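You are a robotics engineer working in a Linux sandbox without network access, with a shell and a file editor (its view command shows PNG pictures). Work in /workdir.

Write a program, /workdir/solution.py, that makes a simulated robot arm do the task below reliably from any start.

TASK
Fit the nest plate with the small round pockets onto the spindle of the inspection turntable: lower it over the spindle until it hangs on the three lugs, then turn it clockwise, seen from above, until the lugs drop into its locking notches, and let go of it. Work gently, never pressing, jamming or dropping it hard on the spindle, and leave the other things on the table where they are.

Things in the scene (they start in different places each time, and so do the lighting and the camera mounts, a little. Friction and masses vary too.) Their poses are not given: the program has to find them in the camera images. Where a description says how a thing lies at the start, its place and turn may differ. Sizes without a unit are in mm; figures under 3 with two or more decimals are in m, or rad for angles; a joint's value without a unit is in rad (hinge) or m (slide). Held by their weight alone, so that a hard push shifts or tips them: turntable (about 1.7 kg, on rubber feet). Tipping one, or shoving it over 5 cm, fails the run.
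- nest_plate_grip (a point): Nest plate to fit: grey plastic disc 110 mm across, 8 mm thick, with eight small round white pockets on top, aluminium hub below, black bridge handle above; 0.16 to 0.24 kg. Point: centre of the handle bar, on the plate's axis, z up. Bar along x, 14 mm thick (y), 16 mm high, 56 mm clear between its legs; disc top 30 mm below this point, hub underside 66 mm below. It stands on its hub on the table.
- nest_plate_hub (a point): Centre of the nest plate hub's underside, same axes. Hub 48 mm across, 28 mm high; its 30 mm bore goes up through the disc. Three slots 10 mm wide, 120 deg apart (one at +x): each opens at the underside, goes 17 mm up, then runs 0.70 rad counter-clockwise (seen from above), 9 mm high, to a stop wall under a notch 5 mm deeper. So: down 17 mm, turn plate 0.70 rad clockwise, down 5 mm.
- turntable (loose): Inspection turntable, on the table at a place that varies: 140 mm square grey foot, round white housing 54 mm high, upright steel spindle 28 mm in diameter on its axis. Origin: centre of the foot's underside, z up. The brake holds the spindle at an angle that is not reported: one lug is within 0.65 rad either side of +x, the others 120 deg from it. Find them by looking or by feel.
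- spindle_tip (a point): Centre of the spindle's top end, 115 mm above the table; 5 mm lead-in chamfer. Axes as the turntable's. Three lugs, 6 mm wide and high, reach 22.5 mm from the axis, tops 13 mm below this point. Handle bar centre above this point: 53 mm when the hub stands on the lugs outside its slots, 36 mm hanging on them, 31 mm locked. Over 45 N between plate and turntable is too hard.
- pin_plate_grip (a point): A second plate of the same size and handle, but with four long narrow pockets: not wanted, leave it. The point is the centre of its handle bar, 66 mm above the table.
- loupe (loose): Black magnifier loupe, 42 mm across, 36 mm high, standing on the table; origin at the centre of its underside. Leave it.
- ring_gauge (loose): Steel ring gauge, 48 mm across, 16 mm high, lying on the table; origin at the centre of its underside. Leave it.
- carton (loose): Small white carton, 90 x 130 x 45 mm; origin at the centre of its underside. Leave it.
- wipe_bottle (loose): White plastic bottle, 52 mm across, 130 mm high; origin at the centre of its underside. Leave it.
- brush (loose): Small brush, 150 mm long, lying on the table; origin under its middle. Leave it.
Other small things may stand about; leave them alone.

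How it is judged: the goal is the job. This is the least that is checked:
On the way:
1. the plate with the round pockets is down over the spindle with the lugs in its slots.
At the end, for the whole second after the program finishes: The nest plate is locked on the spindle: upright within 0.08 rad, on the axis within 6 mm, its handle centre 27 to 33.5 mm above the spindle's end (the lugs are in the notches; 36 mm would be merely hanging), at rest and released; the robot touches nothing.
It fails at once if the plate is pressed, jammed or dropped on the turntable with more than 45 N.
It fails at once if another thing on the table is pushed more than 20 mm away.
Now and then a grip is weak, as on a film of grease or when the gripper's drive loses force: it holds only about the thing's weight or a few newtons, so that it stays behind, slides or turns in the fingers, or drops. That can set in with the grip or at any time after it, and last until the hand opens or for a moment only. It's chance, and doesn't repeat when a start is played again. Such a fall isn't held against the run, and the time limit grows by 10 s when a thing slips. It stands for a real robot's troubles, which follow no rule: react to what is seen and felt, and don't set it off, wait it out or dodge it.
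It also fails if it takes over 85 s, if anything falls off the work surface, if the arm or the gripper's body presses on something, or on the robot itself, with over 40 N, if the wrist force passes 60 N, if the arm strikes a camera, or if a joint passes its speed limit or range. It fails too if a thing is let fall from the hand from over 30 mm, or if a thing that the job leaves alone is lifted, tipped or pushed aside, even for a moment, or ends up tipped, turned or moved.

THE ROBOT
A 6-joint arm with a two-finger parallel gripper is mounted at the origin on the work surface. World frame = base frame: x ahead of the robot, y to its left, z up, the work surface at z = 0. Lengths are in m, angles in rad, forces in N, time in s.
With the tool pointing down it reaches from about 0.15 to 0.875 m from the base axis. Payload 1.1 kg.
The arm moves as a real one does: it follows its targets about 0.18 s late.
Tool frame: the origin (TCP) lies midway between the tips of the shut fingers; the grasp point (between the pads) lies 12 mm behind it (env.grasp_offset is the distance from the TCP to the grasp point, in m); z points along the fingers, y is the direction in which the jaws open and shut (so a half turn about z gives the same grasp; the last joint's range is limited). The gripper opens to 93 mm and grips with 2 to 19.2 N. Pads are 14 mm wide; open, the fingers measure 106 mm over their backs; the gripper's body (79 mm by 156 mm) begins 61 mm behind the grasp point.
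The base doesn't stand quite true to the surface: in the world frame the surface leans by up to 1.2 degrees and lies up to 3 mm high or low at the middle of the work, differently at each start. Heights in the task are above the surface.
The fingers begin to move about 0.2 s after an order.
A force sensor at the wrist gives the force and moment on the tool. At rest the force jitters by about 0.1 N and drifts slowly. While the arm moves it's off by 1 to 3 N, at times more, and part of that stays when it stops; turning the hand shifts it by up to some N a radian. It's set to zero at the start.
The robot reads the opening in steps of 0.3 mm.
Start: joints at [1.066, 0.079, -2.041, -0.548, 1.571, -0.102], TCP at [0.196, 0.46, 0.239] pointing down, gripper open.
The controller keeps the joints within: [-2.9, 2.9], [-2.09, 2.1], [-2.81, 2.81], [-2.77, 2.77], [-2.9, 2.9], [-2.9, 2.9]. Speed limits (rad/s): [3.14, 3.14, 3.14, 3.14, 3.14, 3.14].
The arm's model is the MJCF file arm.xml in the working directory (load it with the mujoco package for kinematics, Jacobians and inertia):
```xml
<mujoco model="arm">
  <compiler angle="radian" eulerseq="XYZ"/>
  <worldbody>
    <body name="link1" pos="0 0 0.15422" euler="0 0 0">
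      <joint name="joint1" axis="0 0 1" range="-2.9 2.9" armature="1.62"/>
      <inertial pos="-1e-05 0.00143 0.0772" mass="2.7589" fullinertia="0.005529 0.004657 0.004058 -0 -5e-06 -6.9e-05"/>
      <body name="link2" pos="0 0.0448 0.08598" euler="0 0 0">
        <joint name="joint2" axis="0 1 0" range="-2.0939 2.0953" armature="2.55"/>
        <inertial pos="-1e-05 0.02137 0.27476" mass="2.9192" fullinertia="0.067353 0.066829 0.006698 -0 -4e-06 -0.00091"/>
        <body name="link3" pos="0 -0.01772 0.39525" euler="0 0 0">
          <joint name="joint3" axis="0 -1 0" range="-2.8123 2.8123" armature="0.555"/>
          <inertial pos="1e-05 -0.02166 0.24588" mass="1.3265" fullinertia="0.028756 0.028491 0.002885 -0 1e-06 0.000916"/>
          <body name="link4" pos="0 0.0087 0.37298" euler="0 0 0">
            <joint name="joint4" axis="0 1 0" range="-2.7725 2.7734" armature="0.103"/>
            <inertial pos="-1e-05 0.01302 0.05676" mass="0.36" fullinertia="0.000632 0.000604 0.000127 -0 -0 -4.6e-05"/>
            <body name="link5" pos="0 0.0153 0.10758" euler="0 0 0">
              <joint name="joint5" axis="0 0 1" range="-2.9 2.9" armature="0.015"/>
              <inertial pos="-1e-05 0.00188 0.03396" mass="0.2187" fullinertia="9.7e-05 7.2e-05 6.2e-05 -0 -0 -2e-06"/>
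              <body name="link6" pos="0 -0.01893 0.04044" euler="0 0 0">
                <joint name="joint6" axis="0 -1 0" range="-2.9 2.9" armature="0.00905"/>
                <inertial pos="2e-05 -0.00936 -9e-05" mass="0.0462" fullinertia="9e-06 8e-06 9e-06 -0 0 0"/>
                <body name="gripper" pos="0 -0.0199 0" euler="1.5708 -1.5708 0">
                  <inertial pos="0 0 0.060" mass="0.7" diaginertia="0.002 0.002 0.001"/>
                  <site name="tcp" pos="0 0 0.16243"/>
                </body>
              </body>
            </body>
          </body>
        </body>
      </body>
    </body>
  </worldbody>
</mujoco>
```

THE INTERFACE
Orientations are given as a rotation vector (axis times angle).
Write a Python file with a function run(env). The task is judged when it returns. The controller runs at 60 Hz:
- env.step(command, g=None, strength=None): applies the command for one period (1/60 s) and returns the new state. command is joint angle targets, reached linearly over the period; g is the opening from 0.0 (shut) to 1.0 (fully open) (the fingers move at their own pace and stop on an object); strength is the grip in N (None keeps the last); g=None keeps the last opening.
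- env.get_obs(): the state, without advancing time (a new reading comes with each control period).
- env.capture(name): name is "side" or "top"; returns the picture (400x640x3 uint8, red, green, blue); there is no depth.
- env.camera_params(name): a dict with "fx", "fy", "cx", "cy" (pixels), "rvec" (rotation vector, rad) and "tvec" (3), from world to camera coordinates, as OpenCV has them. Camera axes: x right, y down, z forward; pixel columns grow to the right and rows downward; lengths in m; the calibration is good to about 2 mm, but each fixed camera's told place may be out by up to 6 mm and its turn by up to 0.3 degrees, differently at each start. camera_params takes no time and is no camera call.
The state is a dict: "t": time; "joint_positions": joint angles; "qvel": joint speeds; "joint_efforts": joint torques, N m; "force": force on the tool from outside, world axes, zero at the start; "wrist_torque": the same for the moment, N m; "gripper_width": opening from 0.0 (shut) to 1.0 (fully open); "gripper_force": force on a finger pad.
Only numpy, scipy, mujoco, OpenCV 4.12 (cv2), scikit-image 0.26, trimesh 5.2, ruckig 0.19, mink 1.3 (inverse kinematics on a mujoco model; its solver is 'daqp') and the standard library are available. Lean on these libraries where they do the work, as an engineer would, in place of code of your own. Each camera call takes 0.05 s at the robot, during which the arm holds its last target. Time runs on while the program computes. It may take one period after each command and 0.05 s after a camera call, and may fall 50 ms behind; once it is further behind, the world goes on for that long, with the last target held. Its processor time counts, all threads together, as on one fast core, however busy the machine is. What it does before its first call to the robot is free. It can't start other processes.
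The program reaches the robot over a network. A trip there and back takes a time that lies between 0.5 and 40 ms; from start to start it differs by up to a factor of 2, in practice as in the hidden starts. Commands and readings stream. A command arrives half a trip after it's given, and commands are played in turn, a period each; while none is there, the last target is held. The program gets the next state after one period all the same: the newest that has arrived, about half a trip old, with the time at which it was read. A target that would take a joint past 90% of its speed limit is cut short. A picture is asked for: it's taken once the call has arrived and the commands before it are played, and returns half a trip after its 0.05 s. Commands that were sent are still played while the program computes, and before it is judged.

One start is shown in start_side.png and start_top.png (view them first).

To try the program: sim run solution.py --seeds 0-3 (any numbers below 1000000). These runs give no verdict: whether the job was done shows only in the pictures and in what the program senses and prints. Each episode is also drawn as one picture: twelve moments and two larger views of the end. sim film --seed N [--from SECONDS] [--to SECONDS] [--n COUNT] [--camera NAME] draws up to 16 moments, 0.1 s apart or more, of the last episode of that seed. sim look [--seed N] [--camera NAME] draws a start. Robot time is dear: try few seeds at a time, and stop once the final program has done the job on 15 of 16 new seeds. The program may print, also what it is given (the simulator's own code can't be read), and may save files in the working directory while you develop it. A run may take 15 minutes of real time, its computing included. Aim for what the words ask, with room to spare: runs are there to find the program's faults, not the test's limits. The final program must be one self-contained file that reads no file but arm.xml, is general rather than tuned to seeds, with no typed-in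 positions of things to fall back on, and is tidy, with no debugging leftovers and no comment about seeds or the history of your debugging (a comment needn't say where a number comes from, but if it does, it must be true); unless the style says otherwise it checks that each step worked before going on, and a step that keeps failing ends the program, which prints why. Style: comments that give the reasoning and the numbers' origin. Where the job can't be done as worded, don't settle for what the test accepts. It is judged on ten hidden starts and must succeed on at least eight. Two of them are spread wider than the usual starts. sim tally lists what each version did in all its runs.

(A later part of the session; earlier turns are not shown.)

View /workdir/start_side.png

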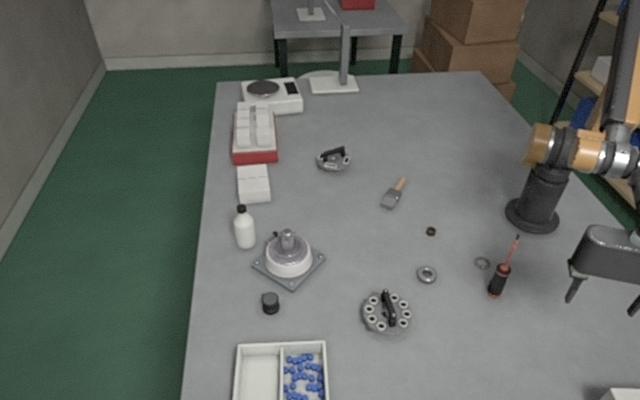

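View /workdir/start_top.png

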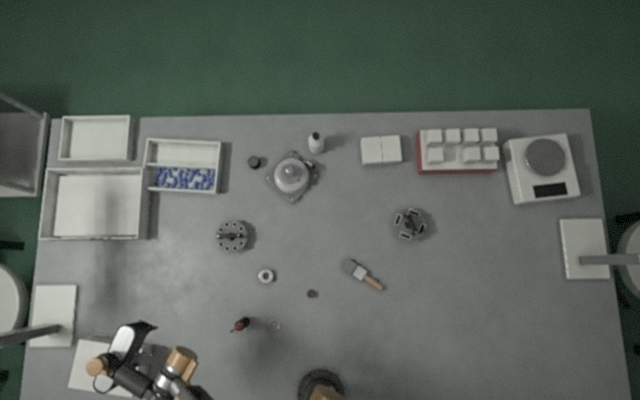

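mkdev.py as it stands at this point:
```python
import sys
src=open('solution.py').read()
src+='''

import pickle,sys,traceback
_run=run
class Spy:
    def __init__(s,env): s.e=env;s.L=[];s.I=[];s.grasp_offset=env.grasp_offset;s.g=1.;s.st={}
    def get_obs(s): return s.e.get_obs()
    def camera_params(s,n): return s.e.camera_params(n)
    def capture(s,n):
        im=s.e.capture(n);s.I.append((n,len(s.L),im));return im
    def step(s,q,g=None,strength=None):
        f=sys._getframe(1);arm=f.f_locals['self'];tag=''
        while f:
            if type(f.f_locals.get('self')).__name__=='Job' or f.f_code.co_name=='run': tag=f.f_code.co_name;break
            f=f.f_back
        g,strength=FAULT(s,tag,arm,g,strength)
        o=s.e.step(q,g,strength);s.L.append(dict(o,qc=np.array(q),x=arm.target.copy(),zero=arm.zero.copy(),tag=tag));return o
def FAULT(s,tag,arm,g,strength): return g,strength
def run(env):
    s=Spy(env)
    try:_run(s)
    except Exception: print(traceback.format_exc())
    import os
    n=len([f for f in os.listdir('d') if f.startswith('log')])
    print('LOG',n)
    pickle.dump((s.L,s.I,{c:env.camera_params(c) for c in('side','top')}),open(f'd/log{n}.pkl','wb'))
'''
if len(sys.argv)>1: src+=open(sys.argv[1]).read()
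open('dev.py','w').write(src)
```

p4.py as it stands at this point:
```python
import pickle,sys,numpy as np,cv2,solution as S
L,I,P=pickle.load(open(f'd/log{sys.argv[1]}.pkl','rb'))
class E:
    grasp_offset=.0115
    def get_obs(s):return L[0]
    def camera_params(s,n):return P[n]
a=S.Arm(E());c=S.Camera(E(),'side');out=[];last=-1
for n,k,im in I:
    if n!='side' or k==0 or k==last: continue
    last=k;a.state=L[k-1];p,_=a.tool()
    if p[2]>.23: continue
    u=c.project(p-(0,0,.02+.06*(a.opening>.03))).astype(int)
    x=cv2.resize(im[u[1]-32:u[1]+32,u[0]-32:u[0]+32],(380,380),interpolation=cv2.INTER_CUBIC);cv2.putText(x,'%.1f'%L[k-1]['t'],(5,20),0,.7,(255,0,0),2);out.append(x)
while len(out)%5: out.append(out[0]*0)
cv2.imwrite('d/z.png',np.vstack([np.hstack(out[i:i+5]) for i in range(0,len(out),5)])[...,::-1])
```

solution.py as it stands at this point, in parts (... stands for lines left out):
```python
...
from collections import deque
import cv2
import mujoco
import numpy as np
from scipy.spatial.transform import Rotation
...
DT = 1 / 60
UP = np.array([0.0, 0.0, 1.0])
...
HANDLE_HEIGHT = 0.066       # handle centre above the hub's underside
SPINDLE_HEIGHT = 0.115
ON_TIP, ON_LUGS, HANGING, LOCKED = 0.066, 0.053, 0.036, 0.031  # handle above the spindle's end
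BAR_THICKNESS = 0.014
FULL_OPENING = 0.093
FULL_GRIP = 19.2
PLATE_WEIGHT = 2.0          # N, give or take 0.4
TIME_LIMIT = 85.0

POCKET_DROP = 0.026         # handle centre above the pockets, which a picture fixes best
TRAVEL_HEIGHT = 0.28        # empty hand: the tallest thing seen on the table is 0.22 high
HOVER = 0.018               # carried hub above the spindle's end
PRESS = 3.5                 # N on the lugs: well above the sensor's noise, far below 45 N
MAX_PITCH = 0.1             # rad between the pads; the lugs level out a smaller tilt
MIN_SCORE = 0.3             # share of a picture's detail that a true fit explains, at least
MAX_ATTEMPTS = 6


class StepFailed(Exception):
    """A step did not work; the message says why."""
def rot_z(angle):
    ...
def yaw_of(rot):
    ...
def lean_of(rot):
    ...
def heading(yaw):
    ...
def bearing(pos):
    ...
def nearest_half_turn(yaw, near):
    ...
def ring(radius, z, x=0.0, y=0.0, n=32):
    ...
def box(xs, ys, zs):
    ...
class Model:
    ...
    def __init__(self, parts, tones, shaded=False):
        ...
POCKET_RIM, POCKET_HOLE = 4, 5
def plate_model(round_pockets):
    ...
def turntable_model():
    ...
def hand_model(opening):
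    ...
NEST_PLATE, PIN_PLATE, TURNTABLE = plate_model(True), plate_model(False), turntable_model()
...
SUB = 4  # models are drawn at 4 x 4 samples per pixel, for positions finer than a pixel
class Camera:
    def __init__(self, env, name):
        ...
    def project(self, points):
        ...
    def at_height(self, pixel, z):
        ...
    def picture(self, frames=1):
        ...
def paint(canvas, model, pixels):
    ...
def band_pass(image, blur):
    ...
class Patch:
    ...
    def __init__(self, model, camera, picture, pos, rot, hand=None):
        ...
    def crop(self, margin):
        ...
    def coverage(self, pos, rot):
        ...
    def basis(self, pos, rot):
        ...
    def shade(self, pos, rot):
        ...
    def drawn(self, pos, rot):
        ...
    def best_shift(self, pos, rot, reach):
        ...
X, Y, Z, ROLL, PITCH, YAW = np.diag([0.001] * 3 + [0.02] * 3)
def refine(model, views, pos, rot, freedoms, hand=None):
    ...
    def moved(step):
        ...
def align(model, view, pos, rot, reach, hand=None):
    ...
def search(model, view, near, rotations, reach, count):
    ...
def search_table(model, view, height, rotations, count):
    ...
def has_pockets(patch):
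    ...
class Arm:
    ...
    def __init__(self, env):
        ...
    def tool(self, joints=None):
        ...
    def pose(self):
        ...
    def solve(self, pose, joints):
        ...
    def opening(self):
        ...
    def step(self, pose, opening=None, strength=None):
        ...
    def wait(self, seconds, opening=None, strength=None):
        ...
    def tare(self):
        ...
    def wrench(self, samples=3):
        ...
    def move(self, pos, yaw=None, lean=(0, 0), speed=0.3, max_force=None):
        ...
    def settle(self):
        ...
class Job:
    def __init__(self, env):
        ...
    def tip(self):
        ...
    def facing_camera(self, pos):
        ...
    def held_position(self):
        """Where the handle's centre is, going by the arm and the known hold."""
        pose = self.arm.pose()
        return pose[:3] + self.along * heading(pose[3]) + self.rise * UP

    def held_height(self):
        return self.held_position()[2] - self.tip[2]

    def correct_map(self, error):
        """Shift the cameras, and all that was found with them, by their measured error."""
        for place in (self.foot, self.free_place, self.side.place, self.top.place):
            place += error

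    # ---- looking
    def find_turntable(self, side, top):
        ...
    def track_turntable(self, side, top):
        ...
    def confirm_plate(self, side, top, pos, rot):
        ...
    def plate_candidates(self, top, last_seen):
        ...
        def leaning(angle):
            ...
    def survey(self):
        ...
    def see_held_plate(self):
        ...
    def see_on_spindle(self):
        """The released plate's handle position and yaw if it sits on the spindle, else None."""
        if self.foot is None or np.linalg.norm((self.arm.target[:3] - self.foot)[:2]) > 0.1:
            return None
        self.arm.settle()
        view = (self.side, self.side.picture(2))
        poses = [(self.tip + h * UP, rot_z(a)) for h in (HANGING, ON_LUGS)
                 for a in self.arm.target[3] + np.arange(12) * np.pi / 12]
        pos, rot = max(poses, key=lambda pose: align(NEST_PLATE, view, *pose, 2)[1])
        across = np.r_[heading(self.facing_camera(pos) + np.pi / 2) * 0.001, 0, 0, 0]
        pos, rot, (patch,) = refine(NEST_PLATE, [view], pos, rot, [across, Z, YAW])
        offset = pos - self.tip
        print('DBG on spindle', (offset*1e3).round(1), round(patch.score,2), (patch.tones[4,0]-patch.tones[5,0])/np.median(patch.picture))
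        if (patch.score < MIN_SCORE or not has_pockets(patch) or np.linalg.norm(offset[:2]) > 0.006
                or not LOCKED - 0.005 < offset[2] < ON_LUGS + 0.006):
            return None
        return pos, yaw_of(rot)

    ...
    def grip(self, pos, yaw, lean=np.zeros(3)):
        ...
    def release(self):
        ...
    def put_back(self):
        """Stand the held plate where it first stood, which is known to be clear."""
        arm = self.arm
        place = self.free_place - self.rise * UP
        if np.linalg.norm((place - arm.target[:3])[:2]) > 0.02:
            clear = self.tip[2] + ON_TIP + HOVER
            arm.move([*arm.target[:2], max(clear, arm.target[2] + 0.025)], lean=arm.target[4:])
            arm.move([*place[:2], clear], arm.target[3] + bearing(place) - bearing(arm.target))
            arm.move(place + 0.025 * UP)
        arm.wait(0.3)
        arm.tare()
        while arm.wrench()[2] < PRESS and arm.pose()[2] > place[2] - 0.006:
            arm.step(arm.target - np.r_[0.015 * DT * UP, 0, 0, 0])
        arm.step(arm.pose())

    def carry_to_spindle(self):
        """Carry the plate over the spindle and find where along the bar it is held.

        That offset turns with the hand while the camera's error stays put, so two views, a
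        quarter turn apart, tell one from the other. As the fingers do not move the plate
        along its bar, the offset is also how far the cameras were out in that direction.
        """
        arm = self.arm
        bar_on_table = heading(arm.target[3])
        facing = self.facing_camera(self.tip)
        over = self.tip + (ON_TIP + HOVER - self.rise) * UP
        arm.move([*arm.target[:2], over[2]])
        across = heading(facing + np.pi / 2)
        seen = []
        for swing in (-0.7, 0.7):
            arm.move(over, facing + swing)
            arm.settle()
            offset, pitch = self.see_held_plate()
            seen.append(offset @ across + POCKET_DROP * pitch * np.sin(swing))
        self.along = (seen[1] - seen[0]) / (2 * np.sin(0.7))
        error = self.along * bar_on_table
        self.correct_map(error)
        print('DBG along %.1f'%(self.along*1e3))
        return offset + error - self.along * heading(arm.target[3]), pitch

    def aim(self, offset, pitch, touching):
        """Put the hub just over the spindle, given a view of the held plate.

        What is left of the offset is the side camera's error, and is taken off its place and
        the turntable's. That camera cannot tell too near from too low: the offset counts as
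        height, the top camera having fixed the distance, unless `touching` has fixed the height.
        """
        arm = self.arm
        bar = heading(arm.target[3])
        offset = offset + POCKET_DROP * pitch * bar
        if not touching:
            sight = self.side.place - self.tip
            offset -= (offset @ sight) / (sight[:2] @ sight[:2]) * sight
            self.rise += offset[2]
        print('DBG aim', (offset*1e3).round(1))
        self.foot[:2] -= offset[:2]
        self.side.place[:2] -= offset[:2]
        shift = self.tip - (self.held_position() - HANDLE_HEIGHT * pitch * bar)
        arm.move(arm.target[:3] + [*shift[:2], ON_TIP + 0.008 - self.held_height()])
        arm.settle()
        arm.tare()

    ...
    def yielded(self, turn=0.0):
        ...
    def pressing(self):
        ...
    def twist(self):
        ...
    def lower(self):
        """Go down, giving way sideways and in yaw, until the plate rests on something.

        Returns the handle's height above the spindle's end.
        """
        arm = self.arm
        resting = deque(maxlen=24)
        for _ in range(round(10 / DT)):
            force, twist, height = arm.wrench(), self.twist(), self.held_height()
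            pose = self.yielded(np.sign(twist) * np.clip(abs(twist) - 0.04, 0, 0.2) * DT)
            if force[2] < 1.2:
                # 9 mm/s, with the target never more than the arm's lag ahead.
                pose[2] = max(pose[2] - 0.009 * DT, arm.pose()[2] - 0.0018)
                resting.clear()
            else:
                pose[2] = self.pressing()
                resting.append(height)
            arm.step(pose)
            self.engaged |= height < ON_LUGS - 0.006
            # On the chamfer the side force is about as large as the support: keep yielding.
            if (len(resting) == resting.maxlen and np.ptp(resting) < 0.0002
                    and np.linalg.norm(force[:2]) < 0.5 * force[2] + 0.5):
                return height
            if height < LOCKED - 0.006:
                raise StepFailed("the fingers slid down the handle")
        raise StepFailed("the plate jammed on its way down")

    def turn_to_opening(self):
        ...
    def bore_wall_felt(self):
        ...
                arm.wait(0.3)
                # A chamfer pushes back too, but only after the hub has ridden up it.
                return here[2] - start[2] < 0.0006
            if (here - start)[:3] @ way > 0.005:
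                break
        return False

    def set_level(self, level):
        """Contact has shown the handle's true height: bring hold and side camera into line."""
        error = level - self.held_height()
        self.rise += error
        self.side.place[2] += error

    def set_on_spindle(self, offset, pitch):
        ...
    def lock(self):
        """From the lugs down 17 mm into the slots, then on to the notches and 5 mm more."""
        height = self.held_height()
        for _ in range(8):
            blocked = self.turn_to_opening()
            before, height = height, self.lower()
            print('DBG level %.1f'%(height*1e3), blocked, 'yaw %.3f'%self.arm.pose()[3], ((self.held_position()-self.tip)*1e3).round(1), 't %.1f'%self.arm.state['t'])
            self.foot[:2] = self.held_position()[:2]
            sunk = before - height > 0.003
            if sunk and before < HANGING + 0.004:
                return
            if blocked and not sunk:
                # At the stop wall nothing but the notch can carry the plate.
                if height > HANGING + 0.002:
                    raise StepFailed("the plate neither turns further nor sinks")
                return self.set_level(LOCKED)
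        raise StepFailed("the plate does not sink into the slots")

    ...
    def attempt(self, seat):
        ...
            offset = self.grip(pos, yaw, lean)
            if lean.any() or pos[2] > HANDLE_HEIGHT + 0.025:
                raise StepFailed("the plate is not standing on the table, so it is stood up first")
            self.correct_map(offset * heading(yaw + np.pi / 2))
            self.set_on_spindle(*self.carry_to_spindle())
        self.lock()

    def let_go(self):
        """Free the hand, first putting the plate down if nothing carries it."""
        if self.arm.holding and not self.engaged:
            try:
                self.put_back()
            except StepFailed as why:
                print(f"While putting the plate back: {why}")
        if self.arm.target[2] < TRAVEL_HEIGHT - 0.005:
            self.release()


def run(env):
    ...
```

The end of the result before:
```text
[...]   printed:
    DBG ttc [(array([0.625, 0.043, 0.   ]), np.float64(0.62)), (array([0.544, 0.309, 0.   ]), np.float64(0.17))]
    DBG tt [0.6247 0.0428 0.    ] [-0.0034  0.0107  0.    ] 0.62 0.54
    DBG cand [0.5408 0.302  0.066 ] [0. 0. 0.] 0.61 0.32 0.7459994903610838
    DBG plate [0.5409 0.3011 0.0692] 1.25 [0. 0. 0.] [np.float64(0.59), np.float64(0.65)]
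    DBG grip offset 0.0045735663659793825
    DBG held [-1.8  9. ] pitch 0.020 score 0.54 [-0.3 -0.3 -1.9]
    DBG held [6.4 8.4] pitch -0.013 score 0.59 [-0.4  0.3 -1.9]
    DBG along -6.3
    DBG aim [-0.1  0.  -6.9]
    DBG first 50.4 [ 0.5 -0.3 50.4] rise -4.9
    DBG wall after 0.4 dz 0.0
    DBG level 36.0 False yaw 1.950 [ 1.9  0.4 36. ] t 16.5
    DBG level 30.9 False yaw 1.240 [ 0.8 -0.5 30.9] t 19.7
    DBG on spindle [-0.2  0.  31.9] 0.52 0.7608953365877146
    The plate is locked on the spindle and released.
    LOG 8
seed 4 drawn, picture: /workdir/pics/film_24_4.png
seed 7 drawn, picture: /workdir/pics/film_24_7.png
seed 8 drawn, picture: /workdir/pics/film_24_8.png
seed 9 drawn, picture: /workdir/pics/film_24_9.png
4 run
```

```bash
cd /workdir; python - <<'E'
s=open('solution.py').read()
def cut(a,b,new):
    global s
    i=s.index(a);j=s.index(b,i) if b else len(s);s=s[:i]+new+s[j:]
def rep(a,b):
    global s
    assert s.count(a)==1,a;s=s.replace(a,b)
rep('''    def correct_map(''','''    def along_sight(self, offset):
        """Slide an offset near the spindle along the side camera's line of sight, so that
        'nearer the camera' becomes 'lower'. The camera cannot tell the two apart."""
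        sight = self.side.place - self.tip
        return offset - (offset[:2] @ sight[:2]) / (sight[:2] @ sight[:2]) * sight

    def correct_map(''')
rep('''        What is left of the offset is the side camera's error, and is taken off its place and
        the turntable's. That camera cannot tell too near from too low: the offset counts as
        height, the top camera having fixed the distance, unless `touching` has fixed the height.
''','''        The offset across the view is the side camera's error, which the turntable shares.
        The rest counts as height in the hand, the top camera having fixed the distance,
        unless `touching` the spindle's end has fixed the height.
''')
rep('''            sight = self.side.place - self.tip
            offset -= (offset @ sight) / (sight[:2] @ sight[:2]) * sight
''','''            offset = self.along_sight(offset)
''')
cut("    def set_level","    def lock",'''    def identify_level(self, levels):
        """Tell from a picture, which a slip cannot fool, at which of `levels` the plate rests
        on the spindle. Spindle, hold and side camera are then brought into line with that."""
        offset, pitch = self.see_held_plate()
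        seen = self.held_position() + offset + POCKET_DROP * pitch * heading(self.arm.target[3])
        height = self.along_sight(seen - self.tip)[2]
        level = min(levels, key=lambda h: abs(h - height))
        print('DBG identify seen %.1f felt %.1f'%(height*1e3, self.held_height()*1e3))
        if abs(level - height) > 0.007:
            raise StepFailed("the plate is stuck between two levels")
        self.foot[:2] = self.held_position()[:2]
        self.rise += level - self.held_height()
        self.side.place += self.held_position() - seen

    def set_on_spindle(self, offset, pitch):
        """Lower the hub over the spindle, until it stands or hangs on the lugs."""
        arm = self.arm
        for miss in range(3):
            self.aim(offset, pitch, touching=miss > 0)
            height = self.lower()
            print('DBG first %.1f'%(height*1e3), ((self.held_position()-self.tip)*1e3).round(1), 'rise %.1f'%(self.rise*1e3))
            if self.engaged or (height < ON_TIP - 0.004 and self.bore_wall_felt()):
                self.engaged = True
                self.lower()
                self.identify_level([ON_LUGS, HANGING])
                return
            self.rise += ON_TIP - height
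            offset, pitch = self.see_held_plate()
            arm.move(arm.target[:3] + HOVER * UP, max_force=LIFT_LIMIT)
        raise StepFailed("the bore keeps missing the spindle")

''')
rep('''                # At the stop wall nothing but the notch can carry the plate.
                if height > HANGING + 0.002:
                    raise StepFailed("the plate neither turns further nor sinks")
                return self.set_level(LOCKED)
''','''                # At the stop wall nothing but the notch can carry the plate.
                self.identify_level([LOCKED])
                return
''')
rep("self.engaged |= height < ON_LUGS - 0.006","self.engaged |= height < (ON_LUGS + HANGING) / 2")
rep("not LOCKED - 0.005 < offset[2] < ON_LUGS + 0.006","not LOCKED - 0.01 < offset[2] < ON_LUGS + 0.006")
rep("MAX_PITCH =","LIFT_LIMIT = 12.0           # N: a snagged plate must not lift the turntable (17 N)\nMAX_PITCH =")
rep("arm.move([*arm.target[:2], max(clear, arm.target[2] + 0.025)], lean=arm.target[4:])","""arm.move([*arm.target[:2], max(clear, arm.target[2] + 0.025)], lean=arm.target[4:],
                     speed=0.08, max_force=LIFT_LIMIT)""")
rep("        arm.move([*arm.target[:2], over[2]])\n","        arm.move([*arm.target[:2], over[2]], max_force=LIFT_LIMIT)\n")
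cut("        if seat:\n","    def let_go",'''        lean = np.zeros(3)
        if seat:
            pos, yaw = seat
        else:
            pos, rot = self.survey()
            yaw, lean = yaw_of(rot), lean_of(rot)
        if self.is_seated(pos):
            # Of the two grips, take the one that leaves the last joint most clockwise travel.
            self.grip(pos, nearest_half_turn(yaw, bearing(pos) + 1.2))
            self.engaged = True
            self.arm.zero[2] -= PLATE_WEIGHT    # as if tared with the plate in the hand
            self.lower()
        else:
            yaw = nearest_half_turn(yaw, bearing(pos) + 0.6)
            offset = self.grip(pos, yaw, lean)
            if lean.any() or pos[2] > HANDLE_HEIGHT + 0.025:
                raise StepFailed("the plate is not standing on the table, so it is stood up first")
            self.correct_map(offset * heading(yaw + np.pi / 2))
            self.set_on_spindle(*self.carry_to_spindle())
        self.lock()

''')
cut("        offset = pos - self.tip\n","        return pos, yaw_of(rot)",'''        print('DBG on spindle', ((pos-self.tip)*1e3).round(1), round(patch.score,2), (patch.tones[4,0]-patch.tones[5,0])/np.median(patch.picture))
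        if patch.score < MIN_SCORE or not has_pockets(patch) or not self.is_seated(pos):
            return None
''')
rep('''    def along_sight(''','''    def is_seated(self, pos):
        """True if a plate with its handle at `pos` is down over the spindle."""
        offset = pos - self.tip
        return np.linalg.norm(offset[:2]) < 0.008 and LOCKED - 0.01 < offset[2] < ON_LUGS + 0.006

    def along_sight(''')
open('solution.py','w').write(s)
E
cat > f_tpl.py <<'E'

def FAULT(s,tag,arm,g,strength):
    st=s.st;t=arm.state['t']
    if tag==TAG and 't0' not in st: st['t0']=t
    if 't0' not in st or t<st['t0']+DELAY or st.get('done'): return g,strength
    if 'on' not in st: st['on']=t;print('FAULT at %.1f'%t,arm.pose().round(3))
    if KIND=='weak':
        if g is not None and g>.3: st['done']=1;return g,strength
        return g,2.0
    if g is not None and g>.3: st['done']=1;return g,strength
    if t<st['on']+.3: return .22,strength
    st['done']=1;return 0.,strength
E
ft(){ (cat f_tpl.py; echo "KIND,TAG,DELAY='$1','$2',$3") > d/f.py; python mkdev.py d/f.py; echo "=== $@"; sim run dev.py --seeds $4 | grep -v 'DBG tt\|drawn'; }
declare -f ft > ft.sh
ft drop carry_to_spindle 1.2 10; ft drop aim 0.0 11; ft weak carry_to_spindle 0.8 2;
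```

```text
=== drop carry_to_spindle 1.2 10
seed 10: ran (56.82 s, 1.18 s of it while the program computed)
  peaks (forces smoothed over 0.04 s; joint_speed as a share of its limit): {'wrist_N': 5.44, 'joint_speed': 0.72}
  printed:
    DBG cand [ 0.5241 -0.3542  0.066 ] [0. 0. 0.] 0.72 0.33 0.7677699660863904
    DBG plate [ 0.5246 -0.3553  0.0614] 0.083 [0. 0. 0.] [np.float64(0.73), np.float64(0.49)]
    DBG grip offset -0.0011165270618556716
    FAULT at 8.0 [ 0.528 -0.327  0.196  0.119  0.001  0.002]
    At 8.6 s: the plate slipped out of the fingers
    DBG on spindle [-2.6  0.6 60.6] 0.13 0.01967974706375561
    DBG cand [ 0.507  -0.1018  0.066 ] [ 0.08 -0.07  0.  ] 0.36 0.25 0.37083295684319095
    DBG cand [ 0.4855 -0.18    0.066 ] [ 0.01 -0.06  0.  ] 0.06 0.09 0.04323682329373344
    DBG cand [0.5174 0.3095 0.066 ] [-0.2  -0.07  0.  ] 0.28 0.48 -0.04258616983202222
    DBG cand [ 0.5055 -0.0889  0.071 ] [-0.69 -0.04  0.  ] 0.74 0.5 0.7778083802611208
    DBG plate6 [ 0.5058 -0.0894  0.0645] 0.326 [-0.695 -0.048  0.   ] [np.float64(0.75), np.float64(0.81)]
    DBG plate [ 0.5058 -0.0894  0.0645] 0.326 [-0.695 -0.048  0.   ] [np.float64(0.75), np.float64(0.81)]
    DBG track [0.1 0.1 0. ] [np.float64(0.65), np.float64(0.6)]
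    DBG grip offset -0.0017177512886597931
    At 18.9 s: the plate is not standing on the table, so it is stood up first
    DBG cand [ 0.5234 -0.3565  0.066 ] [ 0.03  0.02 -0.  ] 0.73 0.3 0.7560635066821901
    DBG plate6 [ 0.5243 -0.3574  0.0622] 3.05 [ 0.02   0.032 -0.   ] [np.float64(0.72), np.float64(0.62)]
    DBG plate [ 0.5235 -0.3571  0.0621] 3.055 [0. 0. 0.] [np.float64(0.73), np.float64(0.6)]
    DBG track [0. 0. 0.] [np.float64(0.65), np.float64(0.6)]
    DBG grip offset 8.592139175257665e-05
    DBG held [-0.1 -1.3] pitch 0.025 score 0.59 [-0.1 -0.3 -2.1]
    DBG held [-0.8 -0.9] pitch 0.013 score 0.56 [-0.  -0.5 -1.9]
    DBG along 0.6
    DBG aim [ 0.4 -0.1  1.4]
    DBG first 53.5 [ 0.4 -0.2 53.5] rise 3.4
    DBG wall after 1.9 dz 0.1
    DBG held [ 0.1 -0.1] pitch 0.031 score 0.59 [ 0.1 -1.8  1.7]
    DBG identify seen 54.0 felt 53.5
    DBG level 35.8 False yaw 1.055 [ 0.9 -0.8 35.8] t 50.7
    DBG level 30.8 False yaw 0.373 [-0.1 -0.2 30.8] t 53.8
    DBG on spindle [ 0.3 -0.1 30.1] 0.53 0.7687869220866255
    The plate is locked on the spindle and released.
    LOG 11
1 run
=== drop aim 0.0 11
seed 11: ran (68.66 s, 0.79 s of it while the program computed)
  peaks (forces smoothed over 0.04 s; joint_speed as a share of its limit): {'wrist_N': 8.29, 'joint_speed': 0.75}
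  printed:
    DBG cand [ 0.5502 -0.2675  0.066 ] [0. 0. 0.] 0.53 0.17 0.7410423074078378
    DBG plate [ 0.5504 -0.2679  0.0641] 1.816 [0. 0. 0.] [np.float64(0.54), np.float64(0.54)]
    DBG grip offset -0.0011165270618556716
    DBG held [-3.1 -8.7] pitch -0.030 score 0.61 [-0.1 -0.1 -2.1]
    DBG held [ 0.6 -1.5] pitch 0.034 score 0.52 [ 0.2 -0.2 -2.2]
    At 11.3 s: the plate is not seen in the hand
    DBG cand [ 0.549  -0.2699  0.066 ] [ 0.01 -0.05  0.  ] 0.65 0.22 0.8251602290344506
    DBG plate6 [ 0.5496 -0.2703  0.0623] 1.77 [-0.007 -0.036  0.   ] [np.float64(0.65), np.float64(0.46)]
    DBG plate [ 0.5501 -0.2704  0.0627] 1.766 [0. 0. 0.] [np.float64(0.63), np.float64(0.47)]
    DBG track [-0.  -0.1  0. ] [np.float64(0.66), np.float64(0.59)]
    DBG grip offset 6.438466494845373e-05
    DBG held [-1.6 -2.5] pitch 0.020 score 0.52 [-0.1 -0.  -2. ]
    At 30.0 s: the plate is not seen in the hand
    DBG cand [ 0.5487 -0.2691  0.066 ] [-0.01 -0.02  0.  ] 0.79 0.41 0.8386321057622053
    DBG plate6 [ 0.5489 -0.2684  0.068 ] 0.36 [-0.018 -0.006  0.   ] [np.float64(0.78), np.float64(0.66)]
    DBG plate [ 0.5491 -0.2688  0.068 ] 0.36 [0. 0. 0.] [np.float64(0.78), np.float64(0.66)]
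    DBG track [0. 0. 0.] [np.float64(0.66), np.float64(0.59)]
    DBG grip offset None
    DBG held [-0.5 -2.6] pitch -0.037 score 0.53 [-0.4  0.1 -2.1]
    DBG held [-1.1 -2.5] pitch -0.025 score 0.53 [ 0.2 -0.1 -2.1]
    DBG along 0.4
    DBG aim [ 0.2 -0.1  2.1]
    FAULT at 49.2 [ 0.455 -0.098  0.197  1.998 -0.     0.   ]
    At 49.8 s: the plate slipped out of the fingers
    DBG on spindle [-0.5  0.1 56.1] 0.74 0.4886488977416827
    DBG grip offset 0.0005153028350515466
    DBG level 39.1 False yaw -1.599 [-0.5  1.  39.1] t 62.5
    DBG level 34.1 False yaw -2.268 [-0.   0.1 34.1] t 65.6
    DBG on spindle [-0.3  0.1 32.6] 0.49 0.5531246420861934
    The plate is locked on the spindle and released.
    LOG 12
1 run
=== weak carry_to_spindle 0.8 2
seed 2: ran (46.74 s, 0.57 s of it while the program computed)
  peaks (forces smoothed over 0.04 s; joint_speed as a share of its limit): {'wrist_N': 5.91, 'joint_speed': 0.72}
  printed:
    DBG cand [ 0.5208 -0.367   0.066 ] [0. 0. 0.] 0.71 0.26 0.8777847723398355
    DBG plate [ 0.5214 -0.3686  0.0603] 2.869 [0. 0. 0.] [np.float64(0.72), np.float64(0.79)]
    DBG grip offset -0.006377239046391752
    FAULT at 7.5 [ 0.521 -0.368  0.186 -0.273  0.     0.001]
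    DBG held [6.1 0.3] pitch -0.266 score 0.77 [ 0.1 -0.4 -2.4]
    At 8.9 s: the plate turned in the fingers
    DBG cand [ 0.5344 -0.376   0.066 ] [-0.01  0.01  0.  ] 0.76 0.32 0.9781616169608983
    DBG plate6 [ 0.535  -0.3773  0.06  ] 0.203 [-0.017  0.013  0.   ] [np.float64(0.77), np.float64(0.76)]
    DBG plate [ 0.5347 -0.378   0.0595] 0.207 [0. 0. 0.] [np.float64(0.77), np.float64(0.76)]
    DBG track [0. 0. 0.] [np.float64(0.68), np.float64(0.6)]
    DBG grip offset 0.0039723421391752575
    DBG held [-0.  -4.5] pitch -0.018 score 0.75 [-0.3 -0.3 -2.2]
    DBG held [ 9.8 -7. ] pitch -0.008 score 0.72 [ 0.2 -0.  -2.2]
    DBG along -7.8
    DBG aim [-1.1  0.2  1.6]
    DBG first 52.5 [ 0.2 -0.1 52.5] rise 3.6
    DBG wall after 3.7 dz -0.1
    DBG held [ 0.2 -0.6] pitch 0.008 score 0.75 [-0.2 -0.8  1.6]
    DBG identify seen 54.3 felt 52.5
    DBG level 35.9 False yaw 0.877 [ 0.8 -0.2 35.9] t 40.1
    DBG level 35.9 False yaw 0.686 [-0.5  0.  35.9] t 41.2
    DBG level 30.8 False yaw 0.203 [ 0.7 -0.  30.8] t 43.7
    DBG on spindle [-0.4  0.1 30.9] 0.73 0.6998637636267987
    The plate is locked on the spindle and released.
    LOG 13
1 run
```

```bash
cd /workdir; cat > p6.py <<'E'
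import pickle,sys,numpy as np,solution as S,io,contextlib
def test(P,o,im,name):
    class E:
        grasp_offset=.0115
        def get_obs(s):return o
        def camera_params(s,n):return P[n]
        def capture(s,n):return im
    j=S.Job(E());keep=[];r0=S.refine
    def rf(*a):
        r=r0(*a);keep.append(r[2][0]);return r
    S.refine=rf;hp=S.has_pockets;S.has_pockets=lambda p:True
    with contextlib.redirect_stdout(io.StringIO()):
        try:res=j.see_held_plate()
        except S.StepFailed as e:res=(np.zeros(3),9)
    S.refine=r0;S.has_pockets=hp;p=keep[0]
    print(name,'yaw %.2f score %.2f contrast %.2f'%(j.arm.pose()[3],p.score,(p.tones[4,0]-p.tones[5,0])/np.median(p.picture)),(res[0]*1e3).round(1),round(res[1],3))
L,I,P=pickle.load(open('d/e1.pkl','rb'))
for s in I[4:]: test(P,s['o'],s['side'],'e1')
for n in range(7,14):
    L,I,P=pickle.load(open(f'd/log{n}.pkl','rb'))
    for c,k,im in I:
        if k and .1<L[k-1]['gripper_width']<.2: test(P,L[k-1],im,n)
E
OMP_NUM_THREADS=1 python p6.py; python p4.py 12
```

View /workdir/d/z.png

```text
numpy/_core/fromnumeric.py:3860: RuntimeWarning: Mean of empty slice.
  return _methods._mean(a, axis=axis, dtype=dtype,
numpy/_core/_methods.py:144: RuntimeWarning: invalid value encountered in scalar divide
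  ret = ret.dtype.type(ret / rcount)
Traceback (most recent call last):
  File "/workdir/p6.py", line 18, in <module>
    for s in I[4:]: test(P,s['o'],s['side'],'e1')
                    ~~~~^^^^^^^^^^^^^^^^^^^^^^^^^
  File "/workdir/p6.py", line 13, in test
    try:res=j.see_held_plate()
            ~~~~~~~~~~~~~~~~^^
  File "/workdir/solution.py", line 579, in see_held_plate
    print('DBG held', ((pos - POCKET_DROP * rot[:, 2]-expected)*1e3).round(1)[:2], 'pitch %.3f score %.2f'%(pitch,patch.score), np.round(np.mean(self.arm.wrenches,0)[:3],1))
                                                                                                                                         ~~~~~~~~~~~~~~~~~~~~~~~~~~~~^^^^
IndexError: invalid index to scalar variable.
```

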